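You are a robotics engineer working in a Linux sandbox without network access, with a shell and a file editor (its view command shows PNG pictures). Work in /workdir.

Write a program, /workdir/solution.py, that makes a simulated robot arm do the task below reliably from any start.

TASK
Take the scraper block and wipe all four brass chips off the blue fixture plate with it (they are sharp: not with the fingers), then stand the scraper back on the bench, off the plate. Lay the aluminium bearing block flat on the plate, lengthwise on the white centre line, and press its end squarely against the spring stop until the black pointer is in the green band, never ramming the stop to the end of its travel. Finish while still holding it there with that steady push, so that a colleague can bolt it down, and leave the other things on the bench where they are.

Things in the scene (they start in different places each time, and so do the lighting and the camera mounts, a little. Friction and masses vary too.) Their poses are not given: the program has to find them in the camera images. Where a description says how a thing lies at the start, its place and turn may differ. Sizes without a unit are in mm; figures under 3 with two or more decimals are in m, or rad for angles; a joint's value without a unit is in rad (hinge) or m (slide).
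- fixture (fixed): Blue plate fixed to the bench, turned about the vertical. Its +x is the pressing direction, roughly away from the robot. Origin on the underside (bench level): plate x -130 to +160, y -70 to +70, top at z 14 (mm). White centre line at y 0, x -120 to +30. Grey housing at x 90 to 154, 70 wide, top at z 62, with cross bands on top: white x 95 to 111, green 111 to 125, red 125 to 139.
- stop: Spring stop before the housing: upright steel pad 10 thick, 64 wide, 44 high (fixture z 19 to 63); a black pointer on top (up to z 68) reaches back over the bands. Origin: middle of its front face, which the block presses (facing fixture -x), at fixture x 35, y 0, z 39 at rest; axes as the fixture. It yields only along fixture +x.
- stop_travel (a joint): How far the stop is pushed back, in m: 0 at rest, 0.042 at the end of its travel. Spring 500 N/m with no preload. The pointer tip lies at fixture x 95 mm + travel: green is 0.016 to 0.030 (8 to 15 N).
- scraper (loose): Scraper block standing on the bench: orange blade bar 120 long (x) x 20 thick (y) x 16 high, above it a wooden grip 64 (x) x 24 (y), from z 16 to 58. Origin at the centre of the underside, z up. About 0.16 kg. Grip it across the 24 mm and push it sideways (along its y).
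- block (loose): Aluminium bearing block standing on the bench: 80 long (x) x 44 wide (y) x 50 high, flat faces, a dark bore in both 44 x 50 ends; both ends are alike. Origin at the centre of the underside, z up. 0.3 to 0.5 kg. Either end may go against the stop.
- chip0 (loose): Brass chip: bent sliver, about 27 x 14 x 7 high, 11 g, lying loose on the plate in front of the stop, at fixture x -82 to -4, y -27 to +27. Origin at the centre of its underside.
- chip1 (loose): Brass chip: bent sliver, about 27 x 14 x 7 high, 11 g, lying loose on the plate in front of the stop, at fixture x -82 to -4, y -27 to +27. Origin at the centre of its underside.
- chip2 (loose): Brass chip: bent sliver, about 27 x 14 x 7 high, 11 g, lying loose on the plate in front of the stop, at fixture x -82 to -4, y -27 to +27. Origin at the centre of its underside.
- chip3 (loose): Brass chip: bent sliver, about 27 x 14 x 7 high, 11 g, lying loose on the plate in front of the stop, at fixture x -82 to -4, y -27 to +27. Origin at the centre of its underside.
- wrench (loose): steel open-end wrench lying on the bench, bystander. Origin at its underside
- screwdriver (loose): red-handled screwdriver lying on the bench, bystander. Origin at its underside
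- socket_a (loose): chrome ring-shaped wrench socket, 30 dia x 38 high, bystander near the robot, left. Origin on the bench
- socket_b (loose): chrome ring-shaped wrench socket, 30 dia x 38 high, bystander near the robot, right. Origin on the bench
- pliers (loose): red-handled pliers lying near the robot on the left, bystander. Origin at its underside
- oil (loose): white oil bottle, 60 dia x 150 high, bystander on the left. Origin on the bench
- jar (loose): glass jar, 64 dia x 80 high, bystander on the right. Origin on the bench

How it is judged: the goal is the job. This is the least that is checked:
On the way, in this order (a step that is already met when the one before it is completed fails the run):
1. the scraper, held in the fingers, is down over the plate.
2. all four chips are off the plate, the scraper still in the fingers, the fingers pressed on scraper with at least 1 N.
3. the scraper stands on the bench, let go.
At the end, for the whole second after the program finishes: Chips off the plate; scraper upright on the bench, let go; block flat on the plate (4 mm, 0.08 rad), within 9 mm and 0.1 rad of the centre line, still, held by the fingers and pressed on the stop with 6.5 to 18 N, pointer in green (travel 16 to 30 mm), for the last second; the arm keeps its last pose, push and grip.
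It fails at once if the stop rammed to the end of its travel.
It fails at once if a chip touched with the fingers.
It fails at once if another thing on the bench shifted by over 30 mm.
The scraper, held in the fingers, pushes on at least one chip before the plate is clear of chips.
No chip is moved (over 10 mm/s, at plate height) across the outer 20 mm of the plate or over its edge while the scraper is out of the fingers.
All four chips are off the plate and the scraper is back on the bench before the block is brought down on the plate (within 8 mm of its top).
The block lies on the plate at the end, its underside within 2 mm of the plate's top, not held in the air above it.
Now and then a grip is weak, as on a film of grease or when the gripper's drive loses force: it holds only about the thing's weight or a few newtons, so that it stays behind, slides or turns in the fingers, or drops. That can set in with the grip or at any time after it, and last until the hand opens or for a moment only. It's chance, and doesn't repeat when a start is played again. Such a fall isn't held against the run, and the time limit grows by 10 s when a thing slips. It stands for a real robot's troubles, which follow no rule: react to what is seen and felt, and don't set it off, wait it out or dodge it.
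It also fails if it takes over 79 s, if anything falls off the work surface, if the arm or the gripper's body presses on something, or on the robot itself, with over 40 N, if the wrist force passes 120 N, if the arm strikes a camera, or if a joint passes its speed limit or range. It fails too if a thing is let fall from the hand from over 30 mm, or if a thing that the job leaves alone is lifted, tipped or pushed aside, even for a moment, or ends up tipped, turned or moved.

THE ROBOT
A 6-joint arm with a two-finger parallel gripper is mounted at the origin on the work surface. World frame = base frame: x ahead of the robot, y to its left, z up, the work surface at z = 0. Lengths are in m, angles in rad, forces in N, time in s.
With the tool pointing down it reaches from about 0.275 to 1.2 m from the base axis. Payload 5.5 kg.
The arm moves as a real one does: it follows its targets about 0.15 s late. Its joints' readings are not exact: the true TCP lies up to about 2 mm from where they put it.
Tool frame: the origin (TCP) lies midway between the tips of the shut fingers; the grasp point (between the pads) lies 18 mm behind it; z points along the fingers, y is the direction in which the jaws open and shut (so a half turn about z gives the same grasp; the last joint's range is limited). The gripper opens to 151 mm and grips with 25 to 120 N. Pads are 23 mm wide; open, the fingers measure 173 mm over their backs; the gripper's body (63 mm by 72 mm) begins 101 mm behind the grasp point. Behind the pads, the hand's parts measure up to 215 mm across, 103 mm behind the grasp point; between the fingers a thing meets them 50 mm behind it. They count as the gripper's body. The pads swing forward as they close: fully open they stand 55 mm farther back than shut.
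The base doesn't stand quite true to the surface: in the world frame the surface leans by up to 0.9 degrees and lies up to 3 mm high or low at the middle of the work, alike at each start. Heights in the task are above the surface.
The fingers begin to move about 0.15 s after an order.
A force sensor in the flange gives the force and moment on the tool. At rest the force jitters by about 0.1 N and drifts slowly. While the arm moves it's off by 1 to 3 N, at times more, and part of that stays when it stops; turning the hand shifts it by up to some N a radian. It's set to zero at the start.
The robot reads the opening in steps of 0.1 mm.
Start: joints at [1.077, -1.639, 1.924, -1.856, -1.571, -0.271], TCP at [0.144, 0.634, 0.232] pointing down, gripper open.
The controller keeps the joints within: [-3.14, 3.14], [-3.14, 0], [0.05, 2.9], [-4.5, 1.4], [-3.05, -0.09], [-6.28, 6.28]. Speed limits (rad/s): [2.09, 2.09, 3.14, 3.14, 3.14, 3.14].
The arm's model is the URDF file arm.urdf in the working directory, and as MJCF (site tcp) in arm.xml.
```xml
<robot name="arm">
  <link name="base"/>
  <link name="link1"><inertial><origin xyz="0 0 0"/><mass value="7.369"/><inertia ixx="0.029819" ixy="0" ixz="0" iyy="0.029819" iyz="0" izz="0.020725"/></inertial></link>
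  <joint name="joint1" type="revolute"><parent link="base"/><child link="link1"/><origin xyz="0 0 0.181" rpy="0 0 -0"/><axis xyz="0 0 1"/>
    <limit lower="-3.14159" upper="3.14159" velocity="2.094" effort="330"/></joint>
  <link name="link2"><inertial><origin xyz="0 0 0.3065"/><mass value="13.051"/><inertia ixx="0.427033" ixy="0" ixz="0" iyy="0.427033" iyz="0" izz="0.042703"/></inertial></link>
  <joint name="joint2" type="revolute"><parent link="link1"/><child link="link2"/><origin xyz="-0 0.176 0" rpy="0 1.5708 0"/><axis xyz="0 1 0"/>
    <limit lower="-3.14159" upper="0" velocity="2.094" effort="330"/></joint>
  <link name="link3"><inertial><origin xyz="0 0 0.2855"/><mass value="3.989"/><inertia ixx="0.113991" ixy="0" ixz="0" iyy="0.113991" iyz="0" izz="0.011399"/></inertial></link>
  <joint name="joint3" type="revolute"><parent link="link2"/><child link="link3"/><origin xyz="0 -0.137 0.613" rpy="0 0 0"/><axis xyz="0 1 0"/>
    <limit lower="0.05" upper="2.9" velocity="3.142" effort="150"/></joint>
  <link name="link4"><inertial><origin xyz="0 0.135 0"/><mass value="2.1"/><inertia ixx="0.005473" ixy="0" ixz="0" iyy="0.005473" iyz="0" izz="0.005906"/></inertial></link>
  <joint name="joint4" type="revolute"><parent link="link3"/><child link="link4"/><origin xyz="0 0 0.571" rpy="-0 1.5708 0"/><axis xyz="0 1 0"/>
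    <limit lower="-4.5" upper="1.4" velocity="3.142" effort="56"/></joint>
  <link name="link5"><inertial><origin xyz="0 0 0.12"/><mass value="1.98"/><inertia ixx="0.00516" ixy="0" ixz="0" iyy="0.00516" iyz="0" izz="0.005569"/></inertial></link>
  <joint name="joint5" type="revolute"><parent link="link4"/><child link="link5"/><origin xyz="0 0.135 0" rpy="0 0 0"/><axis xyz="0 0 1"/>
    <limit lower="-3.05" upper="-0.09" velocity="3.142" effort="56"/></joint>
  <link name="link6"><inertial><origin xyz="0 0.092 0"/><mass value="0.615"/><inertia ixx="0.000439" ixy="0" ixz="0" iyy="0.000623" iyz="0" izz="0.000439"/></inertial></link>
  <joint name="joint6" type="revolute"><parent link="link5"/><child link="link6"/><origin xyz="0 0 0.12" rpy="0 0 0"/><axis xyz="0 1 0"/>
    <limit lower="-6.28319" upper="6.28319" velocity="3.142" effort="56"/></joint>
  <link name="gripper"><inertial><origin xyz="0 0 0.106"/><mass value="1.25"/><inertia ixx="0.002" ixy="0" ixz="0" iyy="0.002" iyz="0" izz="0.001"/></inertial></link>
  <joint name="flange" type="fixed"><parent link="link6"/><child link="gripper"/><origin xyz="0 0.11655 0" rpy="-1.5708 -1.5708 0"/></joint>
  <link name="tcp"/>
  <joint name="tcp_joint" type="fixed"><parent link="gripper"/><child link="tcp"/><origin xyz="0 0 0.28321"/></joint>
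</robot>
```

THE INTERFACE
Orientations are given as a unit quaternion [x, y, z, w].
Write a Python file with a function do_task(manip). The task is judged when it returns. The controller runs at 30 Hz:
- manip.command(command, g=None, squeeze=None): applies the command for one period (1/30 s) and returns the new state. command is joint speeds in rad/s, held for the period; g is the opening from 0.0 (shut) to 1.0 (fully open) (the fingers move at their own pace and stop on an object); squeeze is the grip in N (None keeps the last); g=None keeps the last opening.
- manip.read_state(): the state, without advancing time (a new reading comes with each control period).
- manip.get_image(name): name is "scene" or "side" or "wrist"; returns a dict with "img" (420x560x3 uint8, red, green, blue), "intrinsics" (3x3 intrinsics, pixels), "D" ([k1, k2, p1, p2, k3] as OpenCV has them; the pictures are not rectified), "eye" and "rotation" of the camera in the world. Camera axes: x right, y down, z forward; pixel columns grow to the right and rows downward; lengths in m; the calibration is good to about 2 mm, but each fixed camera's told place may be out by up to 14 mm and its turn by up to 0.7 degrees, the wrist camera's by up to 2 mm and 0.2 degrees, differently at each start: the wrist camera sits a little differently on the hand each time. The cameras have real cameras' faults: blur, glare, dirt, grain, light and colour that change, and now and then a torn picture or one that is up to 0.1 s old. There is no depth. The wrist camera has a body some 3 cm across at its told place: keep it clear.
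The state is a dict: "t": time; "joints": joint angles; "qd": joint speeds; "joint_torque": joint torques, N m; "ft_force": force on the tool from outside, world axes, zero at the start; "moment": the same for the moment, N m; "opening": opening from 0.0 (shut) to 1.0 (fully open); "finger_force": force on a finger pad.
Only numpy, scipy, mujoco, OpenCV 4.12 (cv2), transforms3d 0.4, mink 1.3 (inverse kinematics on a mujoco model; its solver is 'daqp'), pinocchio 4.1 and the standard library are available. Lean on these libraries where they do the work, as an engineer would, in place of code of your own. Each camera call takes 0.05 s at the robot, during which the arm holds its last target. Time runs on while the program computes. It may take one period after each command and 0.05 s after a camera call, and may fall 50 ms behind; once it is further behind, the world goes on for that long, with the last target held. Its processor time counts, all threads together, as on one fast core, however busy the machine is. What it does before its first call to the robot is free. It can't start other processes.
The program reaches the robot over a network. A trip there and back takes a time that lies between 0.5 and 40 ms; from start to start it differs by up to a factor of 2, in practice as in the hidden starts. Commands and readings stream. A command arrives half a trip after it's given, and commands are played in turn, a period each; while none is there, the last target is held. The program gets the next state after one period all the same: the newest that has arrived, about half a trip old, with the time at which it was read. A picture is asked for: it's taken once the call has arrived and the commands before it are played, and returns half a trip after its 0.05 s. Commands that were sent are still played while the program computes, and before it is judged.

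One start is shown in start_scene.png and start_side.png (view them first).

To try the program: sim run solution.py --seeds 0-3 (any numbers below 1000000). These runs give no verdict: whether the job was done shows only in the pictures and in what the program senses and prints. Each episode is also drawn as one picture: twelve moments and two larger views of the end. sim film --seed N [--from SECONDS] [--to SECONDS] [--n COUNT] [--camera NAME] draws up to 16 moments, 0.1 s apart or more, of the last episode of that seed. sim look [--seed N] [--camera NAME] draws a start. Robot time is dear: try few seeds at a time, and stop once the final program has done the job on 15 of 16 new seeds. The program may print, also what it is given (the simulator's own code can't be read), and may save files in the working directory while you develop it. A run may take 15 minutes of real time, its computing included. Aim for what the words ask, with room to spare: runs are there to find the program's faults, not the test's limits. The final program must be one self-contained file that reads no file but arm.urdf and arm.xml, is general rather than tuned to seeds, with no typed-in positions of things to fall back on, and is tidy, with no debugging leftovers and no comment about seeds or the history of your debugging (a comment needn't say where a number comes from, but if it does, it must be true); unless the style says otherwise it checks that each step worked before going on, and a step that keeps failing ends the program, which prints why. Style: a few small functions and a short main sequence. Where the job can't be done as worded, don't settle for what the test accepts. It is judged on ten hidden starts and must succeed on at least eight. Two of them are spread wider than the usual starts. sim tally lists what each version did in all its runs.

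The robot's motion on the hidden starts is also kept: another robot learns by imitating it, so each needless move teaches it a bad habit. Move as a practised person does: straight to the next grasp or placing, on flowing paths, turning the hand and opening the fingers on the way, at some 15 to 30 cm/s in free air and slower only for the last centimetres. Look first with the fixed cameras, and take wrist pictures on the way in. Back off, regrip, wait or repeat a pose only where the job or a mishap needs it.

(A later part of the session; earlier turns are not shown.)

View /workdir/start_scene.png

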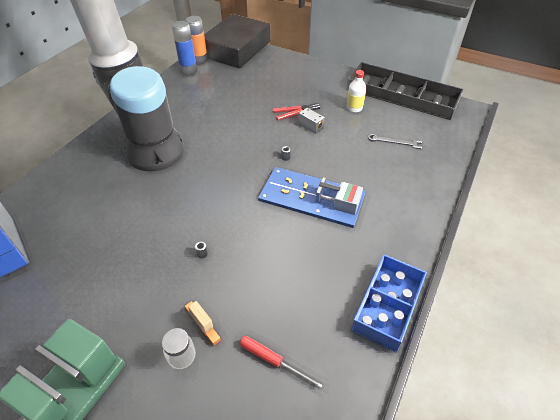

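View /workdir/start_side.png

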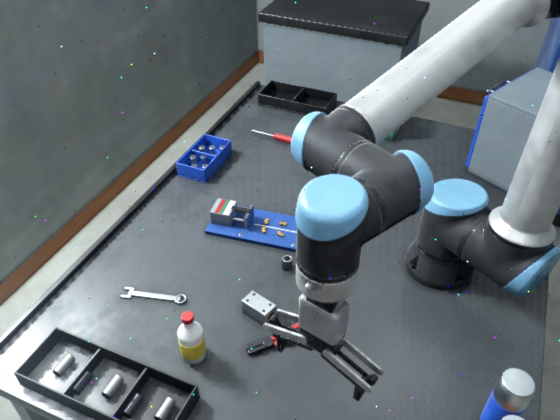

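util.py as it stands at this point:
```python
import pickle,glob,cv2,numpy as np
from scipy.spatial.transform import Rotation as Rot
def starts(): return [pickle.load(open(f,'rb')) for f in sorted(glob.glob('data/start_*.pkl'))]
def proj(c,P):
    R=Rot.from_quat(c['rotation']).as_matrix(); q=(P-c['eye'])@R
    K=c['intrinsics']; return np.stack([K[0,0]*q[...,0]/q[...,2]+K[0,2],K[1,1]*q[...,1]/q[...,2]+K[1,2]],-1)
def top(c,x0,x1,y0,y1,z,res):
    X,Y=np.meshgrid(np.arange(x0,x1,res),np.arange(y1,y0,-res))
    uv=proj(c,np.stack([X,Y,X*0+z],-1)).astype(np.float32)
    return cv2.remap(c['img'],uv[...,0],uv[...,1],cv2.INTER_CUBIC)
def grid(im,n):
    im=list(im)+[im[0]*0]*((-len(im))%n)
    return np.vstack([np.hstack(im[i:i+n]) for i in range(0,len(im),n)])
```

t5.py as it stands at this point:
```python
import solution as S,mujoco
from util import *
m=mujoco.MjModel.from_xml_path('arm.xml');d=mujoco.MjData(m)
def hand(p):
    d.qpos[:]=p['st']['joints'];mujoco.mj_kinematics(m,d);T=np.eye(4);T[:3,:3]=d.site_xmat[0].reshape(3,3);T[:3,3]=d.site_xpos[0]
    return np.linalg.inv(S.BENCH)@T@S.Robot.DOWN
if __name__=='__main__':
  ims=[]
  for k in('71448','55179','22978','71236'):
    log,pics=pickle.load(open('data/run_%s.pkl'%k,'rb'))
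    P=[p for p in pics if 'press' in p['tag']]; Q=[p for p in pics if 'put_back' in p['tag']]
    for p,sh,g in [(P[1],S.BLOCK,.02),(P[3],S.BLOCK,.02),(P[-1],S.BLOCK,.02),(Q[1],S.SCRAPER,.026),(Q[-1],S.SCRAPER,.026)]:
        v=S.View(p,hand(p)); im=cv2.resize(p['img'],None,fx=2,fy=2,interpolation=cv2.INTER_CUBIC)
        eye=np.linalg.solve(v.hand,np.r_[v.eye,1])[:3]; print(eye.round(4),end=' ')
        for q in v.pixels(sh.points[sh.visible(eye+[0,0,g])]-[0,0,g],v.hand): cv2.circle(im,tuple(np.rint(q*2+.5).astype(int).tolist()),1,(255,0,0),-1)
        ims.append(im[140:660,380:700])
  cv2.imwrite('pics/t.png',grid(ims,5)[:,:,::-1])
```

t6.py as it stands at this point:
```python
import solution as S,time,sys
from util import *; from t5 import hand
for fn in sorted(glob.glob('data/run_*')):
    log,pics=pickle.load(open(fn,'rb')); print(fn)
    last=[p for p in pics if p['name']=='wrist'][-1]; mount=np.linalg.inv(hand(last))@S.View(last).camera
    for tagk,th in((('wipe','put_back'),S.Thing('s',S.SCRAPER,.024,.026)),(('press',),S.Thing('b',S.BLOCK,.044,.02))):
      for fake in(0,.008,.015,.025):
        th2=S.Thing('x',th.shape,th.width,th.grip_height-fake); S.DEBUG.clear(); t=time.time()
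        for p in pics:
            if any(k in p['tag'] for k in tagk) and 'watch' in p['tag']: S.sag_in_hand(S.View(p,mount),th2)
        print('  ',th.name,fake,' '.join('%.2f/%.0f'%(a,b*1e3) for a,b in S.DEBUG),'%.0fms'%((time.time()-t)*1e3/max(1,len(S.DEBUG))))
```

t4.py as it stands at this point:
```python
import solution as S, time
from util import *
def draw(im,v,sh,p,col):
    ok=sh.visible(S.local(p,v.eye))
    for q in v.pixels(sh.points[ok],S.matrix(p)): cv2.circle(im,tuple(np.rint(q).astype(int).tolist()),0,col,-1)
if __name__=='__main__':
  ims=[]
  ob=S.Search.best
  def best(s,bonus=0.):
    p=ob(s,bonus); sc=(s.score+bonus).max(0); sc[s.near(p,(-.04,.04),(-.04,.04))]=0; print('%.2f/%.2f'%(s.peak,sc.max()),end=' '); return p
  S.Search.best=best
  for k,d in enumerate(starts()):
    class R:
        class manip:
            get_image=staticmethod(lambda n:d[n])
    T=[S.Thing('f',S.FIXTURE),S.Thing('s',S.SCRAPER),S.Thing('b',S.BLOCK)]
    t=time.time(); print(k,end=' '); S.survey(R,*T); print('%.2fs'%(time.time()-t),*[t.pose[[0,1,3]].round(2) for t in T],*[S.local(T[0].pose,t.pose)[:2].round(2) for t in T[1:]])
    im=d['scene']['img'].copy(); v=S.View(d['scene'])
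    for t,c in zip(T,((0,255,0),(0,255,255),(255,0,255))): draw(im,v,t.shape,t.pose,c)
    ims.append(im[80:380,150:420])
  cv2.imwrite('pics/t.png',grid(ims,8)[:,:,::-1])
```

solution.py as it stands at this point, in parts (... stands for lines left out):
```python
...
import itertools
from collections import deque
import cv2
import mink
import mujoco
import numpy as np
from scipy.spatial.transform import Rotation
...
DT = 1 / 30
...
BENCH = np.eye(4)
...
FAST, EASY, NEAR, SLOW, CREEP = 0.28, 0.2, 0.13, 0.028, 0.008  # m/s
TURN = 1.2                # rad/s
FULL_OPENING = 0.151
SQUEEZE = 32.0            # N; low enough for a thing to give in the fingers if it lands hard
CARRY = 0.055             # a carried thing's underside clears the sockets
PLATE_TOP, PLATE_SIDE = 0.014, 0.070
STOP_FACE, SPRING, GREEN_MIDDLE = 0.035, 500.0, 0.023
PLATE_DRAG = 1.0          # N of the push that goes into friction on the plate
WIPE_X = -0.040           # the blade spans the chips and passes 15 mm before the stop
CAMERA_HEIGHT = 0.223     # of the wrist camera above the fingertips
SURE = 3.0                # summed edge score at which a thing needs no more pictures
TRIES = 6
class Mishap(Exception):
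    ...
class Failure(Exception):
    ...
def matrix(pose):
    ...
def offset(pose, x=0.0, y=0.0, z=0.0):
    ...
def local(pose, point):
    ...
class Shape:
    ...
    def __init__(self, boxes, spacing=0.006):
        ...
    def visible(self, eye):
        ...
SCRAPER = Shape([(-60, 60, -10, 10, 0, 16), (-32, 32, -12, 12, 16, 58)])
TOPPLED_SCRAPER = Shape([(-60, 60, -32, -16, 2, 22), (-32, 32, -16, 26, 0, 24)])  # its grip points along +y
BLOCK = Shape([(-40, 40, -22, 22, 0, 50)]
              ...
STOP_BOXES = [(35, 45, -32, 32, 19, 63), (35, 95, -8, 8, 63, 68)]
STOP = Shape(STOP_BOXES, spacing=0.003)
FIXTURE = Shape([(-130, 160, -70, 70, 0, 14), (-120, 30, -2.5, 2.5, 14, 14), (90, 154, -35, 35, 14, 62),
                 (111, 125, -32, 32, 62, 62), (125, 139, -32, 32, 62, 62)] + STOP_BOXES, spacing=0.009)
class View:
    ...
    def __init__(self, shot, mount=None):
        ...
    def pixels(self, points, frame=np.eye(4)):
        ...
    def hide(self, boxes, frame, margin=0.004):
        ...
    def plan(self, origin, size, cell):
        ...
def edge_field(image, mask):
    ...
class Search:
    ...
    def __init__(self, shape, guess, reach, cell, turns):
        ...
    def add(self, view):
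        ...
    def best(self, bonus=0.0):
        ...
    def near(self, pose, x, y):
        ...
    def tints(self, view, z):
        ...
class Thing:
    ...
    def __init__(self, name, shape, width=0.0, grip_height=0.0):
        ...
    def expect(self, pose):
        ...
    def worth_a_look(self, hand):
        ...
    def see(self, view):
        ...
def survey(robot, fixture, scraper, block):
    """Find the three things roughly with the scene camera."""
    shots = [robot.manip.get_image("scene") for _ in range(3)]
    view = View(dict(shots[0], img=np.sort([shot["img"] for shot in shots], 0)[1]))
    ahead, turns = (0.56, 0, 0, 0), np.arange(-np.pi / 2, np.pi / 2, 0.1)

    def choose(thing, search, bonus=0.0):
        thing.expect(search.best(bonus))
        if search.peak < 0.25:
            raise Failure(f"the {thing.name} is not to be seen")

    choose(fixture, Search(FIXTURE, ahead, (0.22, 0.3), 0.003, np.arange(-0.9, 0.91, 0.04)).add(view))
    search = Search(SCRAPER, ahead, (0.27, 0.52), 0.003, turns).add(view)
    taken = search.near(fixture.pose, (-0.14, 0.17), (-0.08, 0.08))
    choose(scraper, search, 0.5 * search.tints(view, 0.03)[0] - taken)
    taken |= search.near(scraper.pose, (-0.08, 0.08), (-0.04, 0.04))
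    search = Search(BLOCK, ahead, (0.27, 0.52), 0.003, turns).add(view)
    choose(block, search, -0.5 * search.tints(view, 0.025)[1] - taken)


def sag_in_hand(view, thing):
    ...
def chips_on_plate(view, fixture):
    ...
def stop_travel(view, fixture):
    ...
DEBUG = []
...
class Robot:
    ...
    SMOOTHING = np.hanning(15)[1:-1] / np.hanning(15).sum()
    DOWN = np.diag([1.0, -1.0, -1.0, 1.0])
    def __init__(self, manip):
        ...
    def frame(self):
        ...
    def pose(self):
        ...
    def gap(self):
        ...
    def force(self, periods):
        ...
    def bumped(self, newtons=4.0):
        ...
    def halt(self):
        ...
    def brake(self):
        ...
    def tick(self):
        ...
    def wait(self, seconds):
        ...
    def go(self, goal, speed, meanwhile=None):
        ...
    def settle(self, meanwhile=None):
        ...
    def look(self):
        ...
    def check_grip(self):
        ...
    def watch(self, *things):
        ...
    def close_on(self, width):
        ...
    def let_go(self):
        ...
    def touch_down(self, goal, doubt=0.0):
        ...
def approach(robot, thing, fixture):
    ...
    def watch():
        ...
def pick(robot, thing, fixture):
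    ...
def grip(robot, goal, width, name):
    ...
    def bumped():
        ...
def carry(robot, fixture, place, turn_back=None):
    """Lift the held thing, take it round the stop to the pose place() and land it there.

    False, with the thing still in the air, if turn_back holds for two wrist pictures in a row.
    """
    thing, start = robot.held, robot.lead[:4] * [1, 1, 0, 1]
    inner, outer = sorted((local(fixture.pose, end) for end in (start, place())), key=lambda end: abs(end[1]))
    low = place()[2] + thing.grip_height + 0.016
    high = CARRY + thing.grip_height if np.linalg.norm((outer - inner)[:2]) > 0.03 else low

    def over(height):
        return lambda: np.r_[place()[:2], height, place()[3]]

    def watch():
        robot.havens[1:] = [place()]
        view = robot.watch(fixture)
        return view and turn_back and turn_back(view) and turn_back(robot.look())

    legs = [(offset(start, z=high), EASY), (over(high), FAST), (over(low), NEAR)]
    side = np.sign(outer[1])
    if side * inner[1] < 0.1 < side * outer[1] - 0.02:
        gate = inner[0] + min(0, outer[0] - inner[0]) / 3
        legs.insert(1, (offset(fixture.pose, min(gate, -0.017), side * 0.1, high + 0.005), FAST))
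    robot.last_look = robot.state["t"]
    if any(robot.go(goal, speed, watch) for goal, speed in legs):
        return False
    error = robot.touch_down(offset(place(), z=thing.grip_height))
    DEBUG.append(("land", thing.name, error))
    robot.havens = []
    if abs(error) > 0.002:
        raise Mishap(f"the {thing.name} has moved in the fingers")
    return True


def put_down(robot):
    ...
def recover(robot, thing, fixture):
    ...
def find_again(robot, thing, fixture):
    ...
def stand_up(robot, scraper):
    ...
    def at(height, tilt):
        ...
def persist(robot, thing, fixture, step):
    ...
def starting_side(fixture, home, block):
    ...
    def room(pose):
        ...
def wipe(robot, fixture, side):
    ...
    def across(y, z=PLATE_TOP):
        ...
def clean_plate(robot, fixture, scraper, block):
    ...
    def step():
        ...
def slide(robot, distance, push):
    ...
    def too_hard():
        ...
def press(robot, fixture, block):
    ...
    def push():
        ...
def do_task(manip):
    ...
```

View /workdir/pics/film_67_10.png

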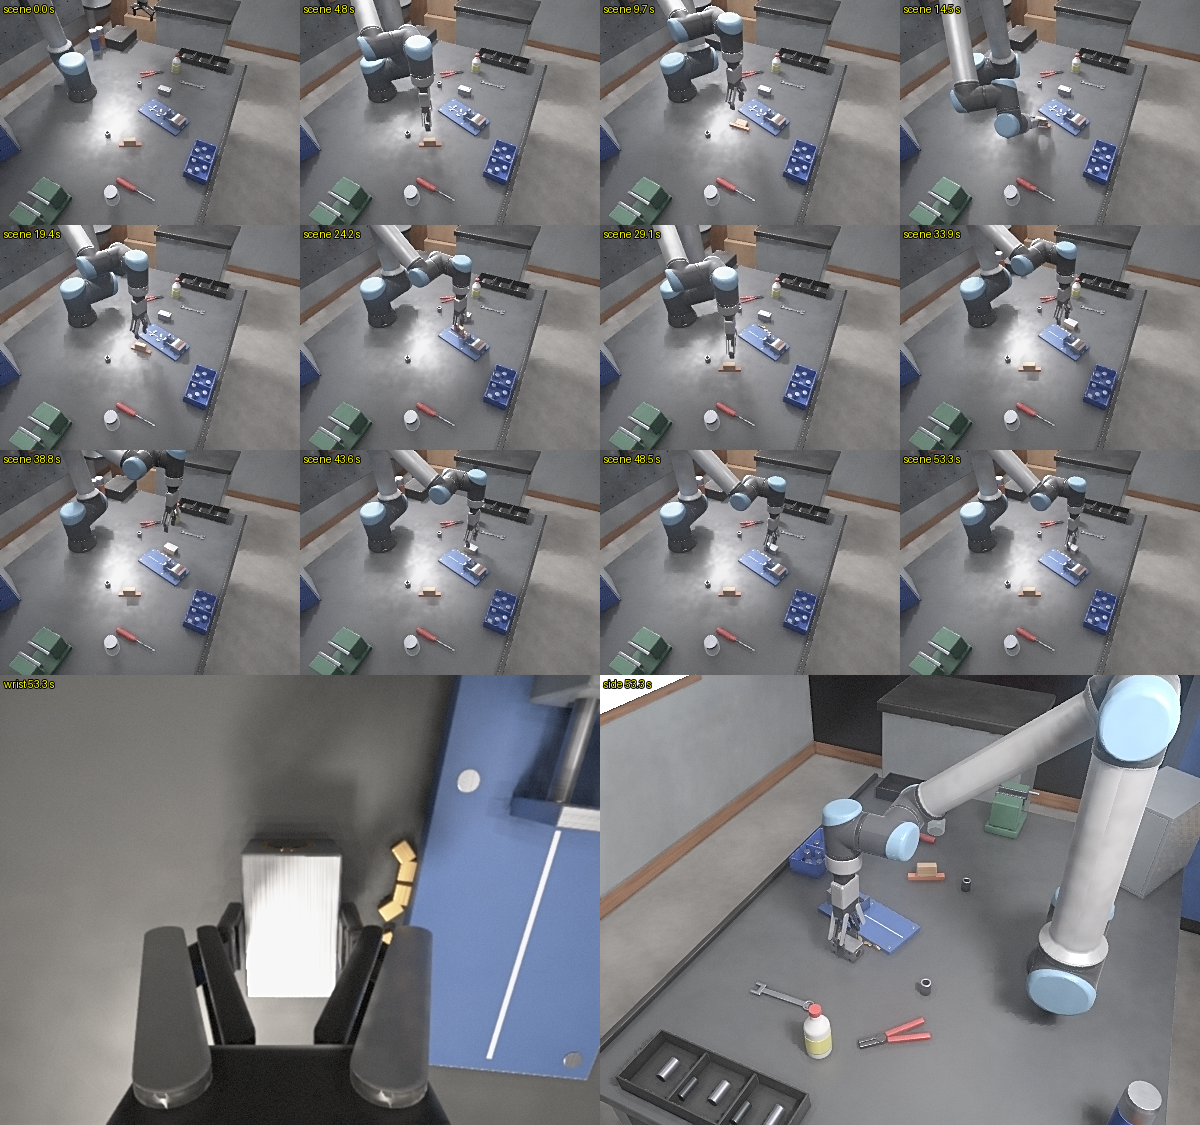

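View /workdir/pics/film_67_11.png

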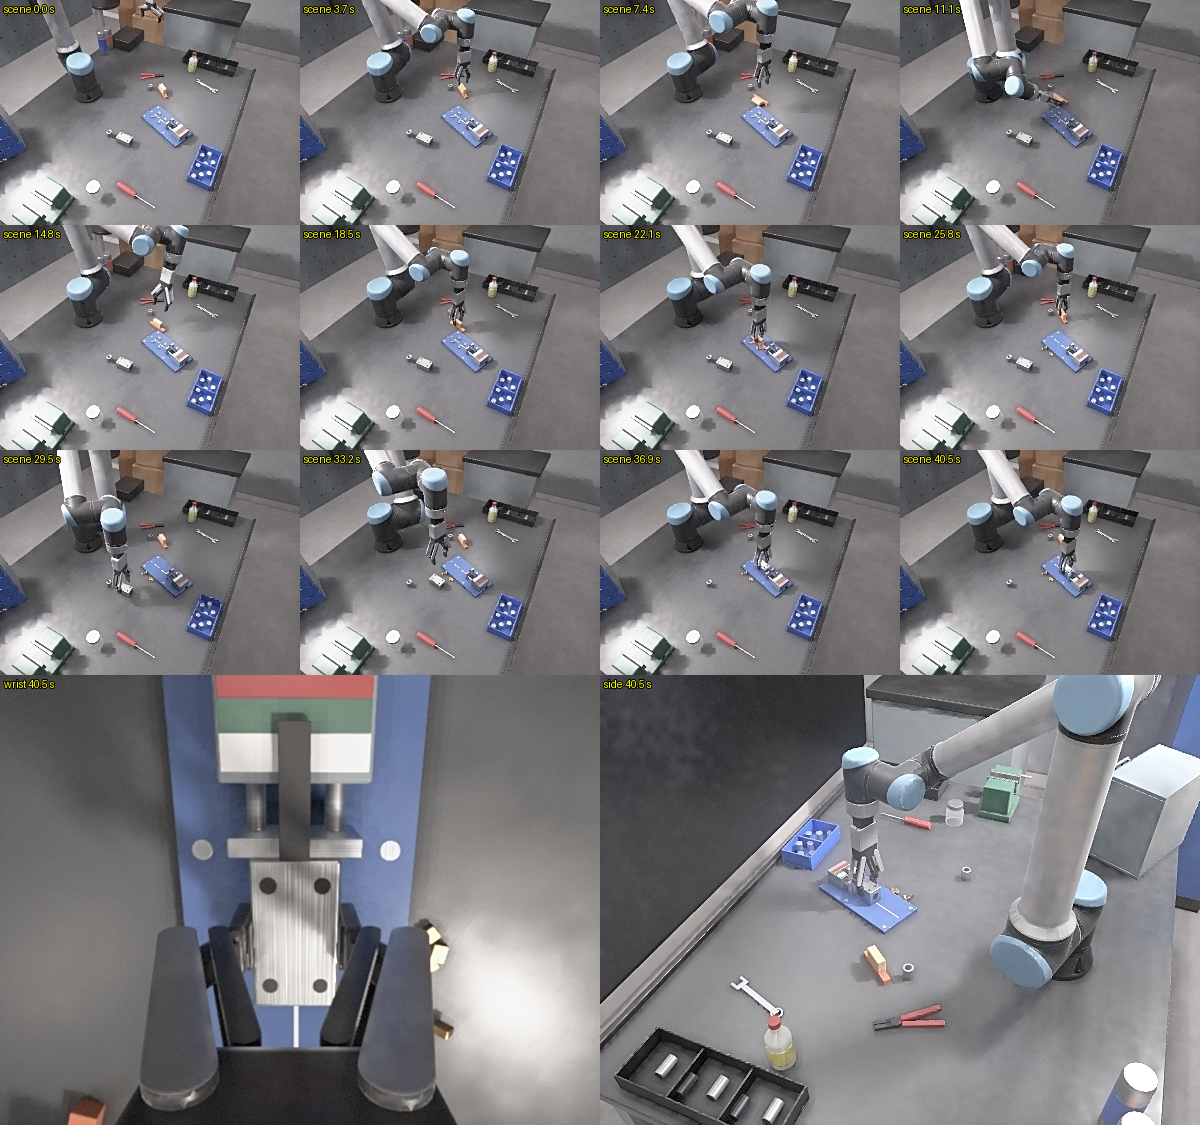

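```bash
cd /workdir; python - <<'E'
s=open('solution.py').read()
def rep(a,b):
    global s
    assert a in s,a
    s=s.replace(a,b)
rep('''    side = np.sign(outer[1])
    if side * inner[1] < 0.1 < side * outer[1] - 0.02:
        gate = inner[0] + min(0, outer[0] - inner[0]) / 3
        legs.insert(1, (offset(fixture.pose, min(gate, -0.017), side * 0.1, high + 0.005), FAST))
''','''    if abs(inner[1]) < PLATE_SIDE < abs(outer[1]) and outer[0] > inner[0]:  # the straight way may lead over the stop
        legs.insert(1, (offset(fixture.pose, inner[0], np.clip(outer[1], -0.1, 0.1), high), FAST))
''')
rep("(0.27, 0.52)","(0.27, 0.56)")
open('solution.py','w').write(s)
E
sed -i 's/(-.04,.04),(-.04,.04)/(-.1,.1),(-.06,.06)/' t4.py; python t4.py | cut -d' ' -f1-5 | paste - - -
cat > t7.py <<'E'
import solution as S,sys
from util import *; from t5 import hand
class R(S.Robot):
    def __init__(s,p,mount,held):
        s.state=p['st']; s.mount=mount; s.held=held
        class M: get_image=staticmethod(lambda n:p)
        s.manip=M
for fn in sorted(glob.glob('data/run_*')):
    log,pics=pickle.load(open(fn,'rb'))
    F=[p for p in pics if p.get('thing')=='fixture']
    if not F or 'carry' not in ''.join(p['tag'] for p in pics): continue
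    mount=np.linalg.inv(hand(pics[0]))@S.View(pics[0]).camera
    f=S.Thing('f',S.FIXTURE); f.pose=F[-1]['pose']; o=''
    for p in pics:
        if p['name']=='wrist' and 'carry' in p['tag']:
            held=S.Thing('b',S.BLOCK,.044,.02) if 'press' in p['tag'] else S.Thing('s',S.SCRAPER,.024,.026)
            c=S.chips_on_plate(R(p,mount,held).look(),f)
            o+=('b' if 'press' in p['tag'] else 'w' if 'wipe' in p['tag'] else 'h')+str(int(c))+' '
    print(fn,o)
log,pics=pickle.load(open('data/run_47745.pkl','rb'))
log,pics=pickle.load(open('data/run_71236.pkl','rb'))
P=np.array([hand(dict(st=l))[:3,3] for l in log]); t=np.array([l['t'] for l in log]); v=np.linalg.norm(np.diff(P,axis=0),axis=1)/np.diff(t)
im=np.full((700,1600,3),255,np.uint8)
for y in(0,.1,.2,.3): cv2.line(im,(0,int(340-y*1000)),(1600,int(340-y*1000)),(200,200,200))
cv2.polylines(im,[np.c_[t[1:]*62,340-v*1000].astype(np.int32)],False,(0,0,0)); cv2.polylines(im,[np.c_[t*62,690-P[:,2]*1400].astype(np.int32)],False,(255,0,0))
cv2.imwrite('pics/t.png',im)
E
python t7.py
```

View /workdir/pics/t.png

```text
0 0.69/0.25 1.16/0.52 0.56/0.30 0.69s	1 0.47/0.22 0.84/0.56 0.44/0.33 0.65s	2 0.76/0.30 0.99/0.92 0.59/0.33 0.64s
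3 0.73/0.29 1.24/0.90 0.56/0.36 0.64s	4 0.47/0.24 0.98/0.78 0.51/0.30 0.58s	5 0.76/0.30 1.12/0.89 0.59/0.36 0.68s
6 0.75/0.29 1.29/0.94 0.60/0.30 0.64s	7 0.62/0.23 1.16/0.66 0.48/0.29 0.65s	8 0.54/0.28 1.13/0.81 0.60/0.32 0.52s
9 0.72/0.26 0.81/0.65 0.63/0.37 0.54s	10 0.67/0.26 0.91/0.54 0.62/0.30 0.49s	11 0.75/0.31 1.24/0.56 0.65/0.40 0.52s
12 0.75/0.28 1.13/0.59 0.63/0.38 0.64s	13 0.63/0.34 1.09/0.89 0.56/0.36 0.53s	14 0.59/0.23 1.06/0.62 0.55/0.26 0.73s
15 0.75/0.28 1.23/0.89 0.70/0.30 0.72s	16 0.72/0.25 1.25/0.86 0.60/0.32 0.66s	17 0.53/0.24 1.00/0.90 0.56/0.31 0.48s
18 0.76/0.28 0.99/0.84 0.67/0.31 0.69s	19 0.70/0.29 1.23/0.97 0.61/0.36 0.63s	20 0.77/0.28 1.24/0.90 0.63/0.42 0.67s
21 0.75/0.28 1.23/0.82 0.62/0.34 0.49s	22 0.66/0.25 0.85/0.81 0.54/0.29 0.50s	23 0.77/0.31 1.25/0.82 0.62/0.31 0.49s
24 0.76/0.29 1.24/0.58 0.64/0.31 0.47s	25 0.74/0.33 1.22/0.87 0.58/0.45 0.49s	26 0.77/0.28 1.25/0.92 0.68/0.36 0.66s
27 0.74/0.27 0.91/0.61 0.64/0.33 0.56s	28 0.75/0.28 1.13/0.64 0.58/0.35 0.52s	29 0.69/0.25 1.00/0.83 0.55/0.34 0.51s
30 0.74/0.31 1.23/0.61 0.70/0.32 0.48s	31 0.77/0.33 1.19/0.97 0.64/0.38 0.47s	32 0.65/0.32 1.11/0.85 0.63/0.40 0.47s
33 0.70/0.26 0.86/0.85 0.54/0.32 0.49s	34 0.71/0.28 1.22/0.93 0.68/0.38 0.48s	35 0.69/0.29 1.13/0.91 0.57/0.28 0.49s
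36 0.77/0.27 1.00/0.62 0.71/0.31 0.50s	37 0.57/0.30 1.21/0.52 0.60/0.39 0.48s	38 0.75/0.31 1.10/0.83 0.68/0.33 0.50s
39 0.73/0.27 1.20/0.89 0.68/0.30 0.51s	40 0.56/0.24 0.92/0.52 0.52/0.37 0.55s	41 0.72/0.29 1.26/0.86 0.63/0.32 0.47s
42 0.75/0.27 1.17/0.74 0.67/0.36 0.51s	43 0.62/0.25 0.92/0.75 0.54/0.35 0.49s	44 0.64/0.24 0.90/0.80 0.52/0.28 0.48s
45 0.46/0.17 0.75/0.68 0.45/0.22 0.47s	46 0.75/0.30 1.28/0.96 0.55/0.31 0.46s	47 0.68/0.29 1.18/1.00 0.60/0.35 0.47s
data/run_195.pkl w0 w0 w0 w1 w1 w1 h0 h0 h0 h0 h0 b0 b0 b0 b0 
data/run_20714.pkl w1 w1 w1 w1 w1 w1 h0 h0 h0 h0 h0 b0 b0 b0 b0 b0 b0 
data/run_2184.pkl w0 w0 w1 w1 w1 w1 h0 h0 h0 h0 h0 b0 b0 b0 b0 b0 b0 
data/run_47745.pkl w0 w0 w0 w0 w0 w0 w1 h0 h0 h0 h0 h0 h0 b0 b0 b0 b0 b0 b0 b0 b0 b0 
data/run_47751.pkl w0 w0 w0 w0 w0 w1 h0 h0 h0 h0 h0 h0 b0 b0 b0 b0 b0 b0 b0 b0 b0 b0 
data/run_94929.pkl w0 w0 w0 w0 w0 w0 w1 w1 h0 h0 h0 h0 h0 h0 b0 b0 b0 b0 b0 b0
```

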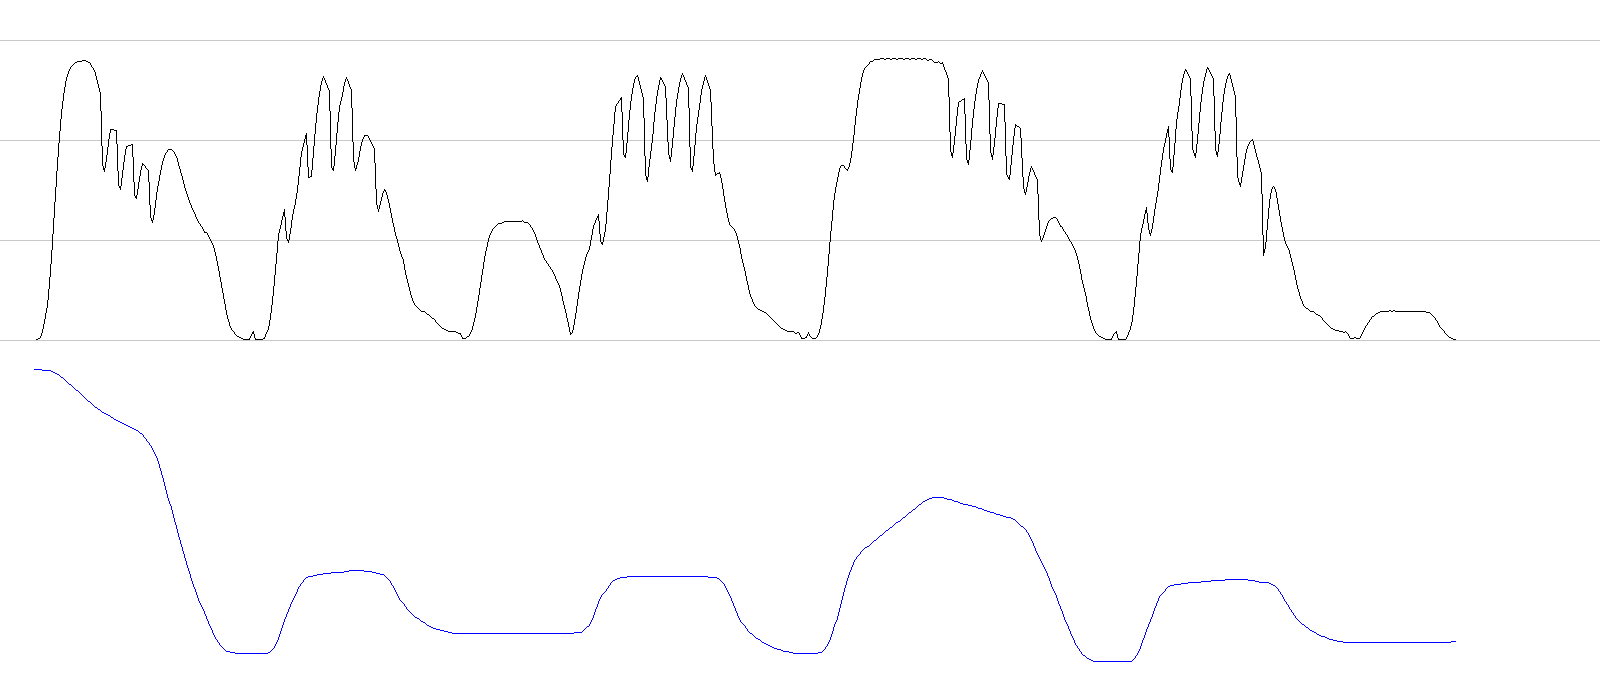

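```bash
cd /workdir; cat > t8.py <<'E'
import solution as S
from util import *
D=starts(); ims=[]
for k in(2,9,10,17,22,27,33,44,45,47,1,31):
    v=S.View(D[k]['scene']); s=S.Search(S.SCRAPER,(.56,0,0,0),(.27,.56),.003,np.arange(-np.pi/2,np.pi/2,.1)).add(v)
    f=S.Search(S.FIXTURE,(.56,0,0,0),(.22,.3),.003,np.arange(-.9,.91,.04)).add(v).best()
    o=s.tints(v,.03)[0]; b=.5*o-s.near(f,(-.14,.17),(-.08,.08)); out=[]
    im,_=v.plan(S.offset(s.guess,*-s.half*s.cell,.03),s.size,s.cell); im=im.astype(np.uint8)
    for c in((0,255,0),(255,0,255)):
        p=s.best(b); i,j=np.rint((p[:2]-s.guess[:2])/s.cell).astype(int)+s.half
        px=cv2.GaussianBlur(im.astype(np.float32),(0,0),1)[j,i]+10
        out.append('%.2f o=%.2f hsv=%s'%(s.peak,o[j,i],cv2.cvtColor((px/np.median(im+10.,(0,1))).astype(np.float32)[None,None],cv2.COLOR_RGB2HSV)[0,0].round(2))); cv2.circle(im,(int(i),int(j)),22,c); b=b-s.near(p,(-.1,.1),(-.06,.06))
    print(k,out); ims.append(cv2.resize(np.hstack([im])[::-1],None,fx=1.7,fy=1.7))
cv2.imwrite('pics/t.png',grid(ims,6)[:,:,::-1])
E
python t8.py
```

View /workdir/pics/t.png

```text
2 ['0.99 o=0.54 hsv=[47.63  0.21  1.51]', '0.92 o=0.91 hsv=[45.25  0.53  1.36]']
9 ['0.81 o=0.34 hsv=[47.77  0.16  1.26]', '0.65 o=0.52 hsv=[50.95  0.52  0.98]']
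10 ['0.91 o=0.60 hsv=[28.24  0.18  0.89]', '0.54 o=0.00 hsv=[1.52 0.51 1.17]']
17 ['1.00 o=0.77 hsv=[27.48  0.24  0.85]', '0.90 o=0.98 hsv=[46.32  0.46  0.84]']
22 ['0.85 o=0.51 hsv=[23.08  0.17  0.83]', '0.81 o=0.93 hsv=[42.39  0.4   1.37]']
27 ['0.91 o=0.72 hsv=[19.68  0.39  0.68]', '0.61 o=0.00 hsv=[3.4729e+02 1.0000e-02 7.1000e-01]']
33 ['0.86 o=0.53 hsv=[29.49  0.18  0.97]', '0.85 o=0.98 hsv=[49.78  0.49  1.02]']
44 ['0.90 o=0.65 hsv=[23.23  0.24  0.98]', '0.80 o=0.96 hsv=[45.4   0.27  0.98]']
45 ['0.75 o=0.62 hsv=[43.7   0.26  0.99]', '0.68 o=0.94 hsv=[47.35  0.49  1.44]']
47 ['1.18 o=1.00 hsv=[32.26  0.36  1.24]', '1.00 o=0.97 hsv=[44.3   0.54  1.59]']
1 ['0.84 o=0.57 hsv=[29.3   0.26  1.09]', '0.56 o=0.65 hsv=[44.06  0.26  0.97]']
31 ['1.19 o=0.87 hsv=[38.71  0.27  1.52]', '0.97 o=0.93 hsv=[43.19  0.51  1.04]']
```

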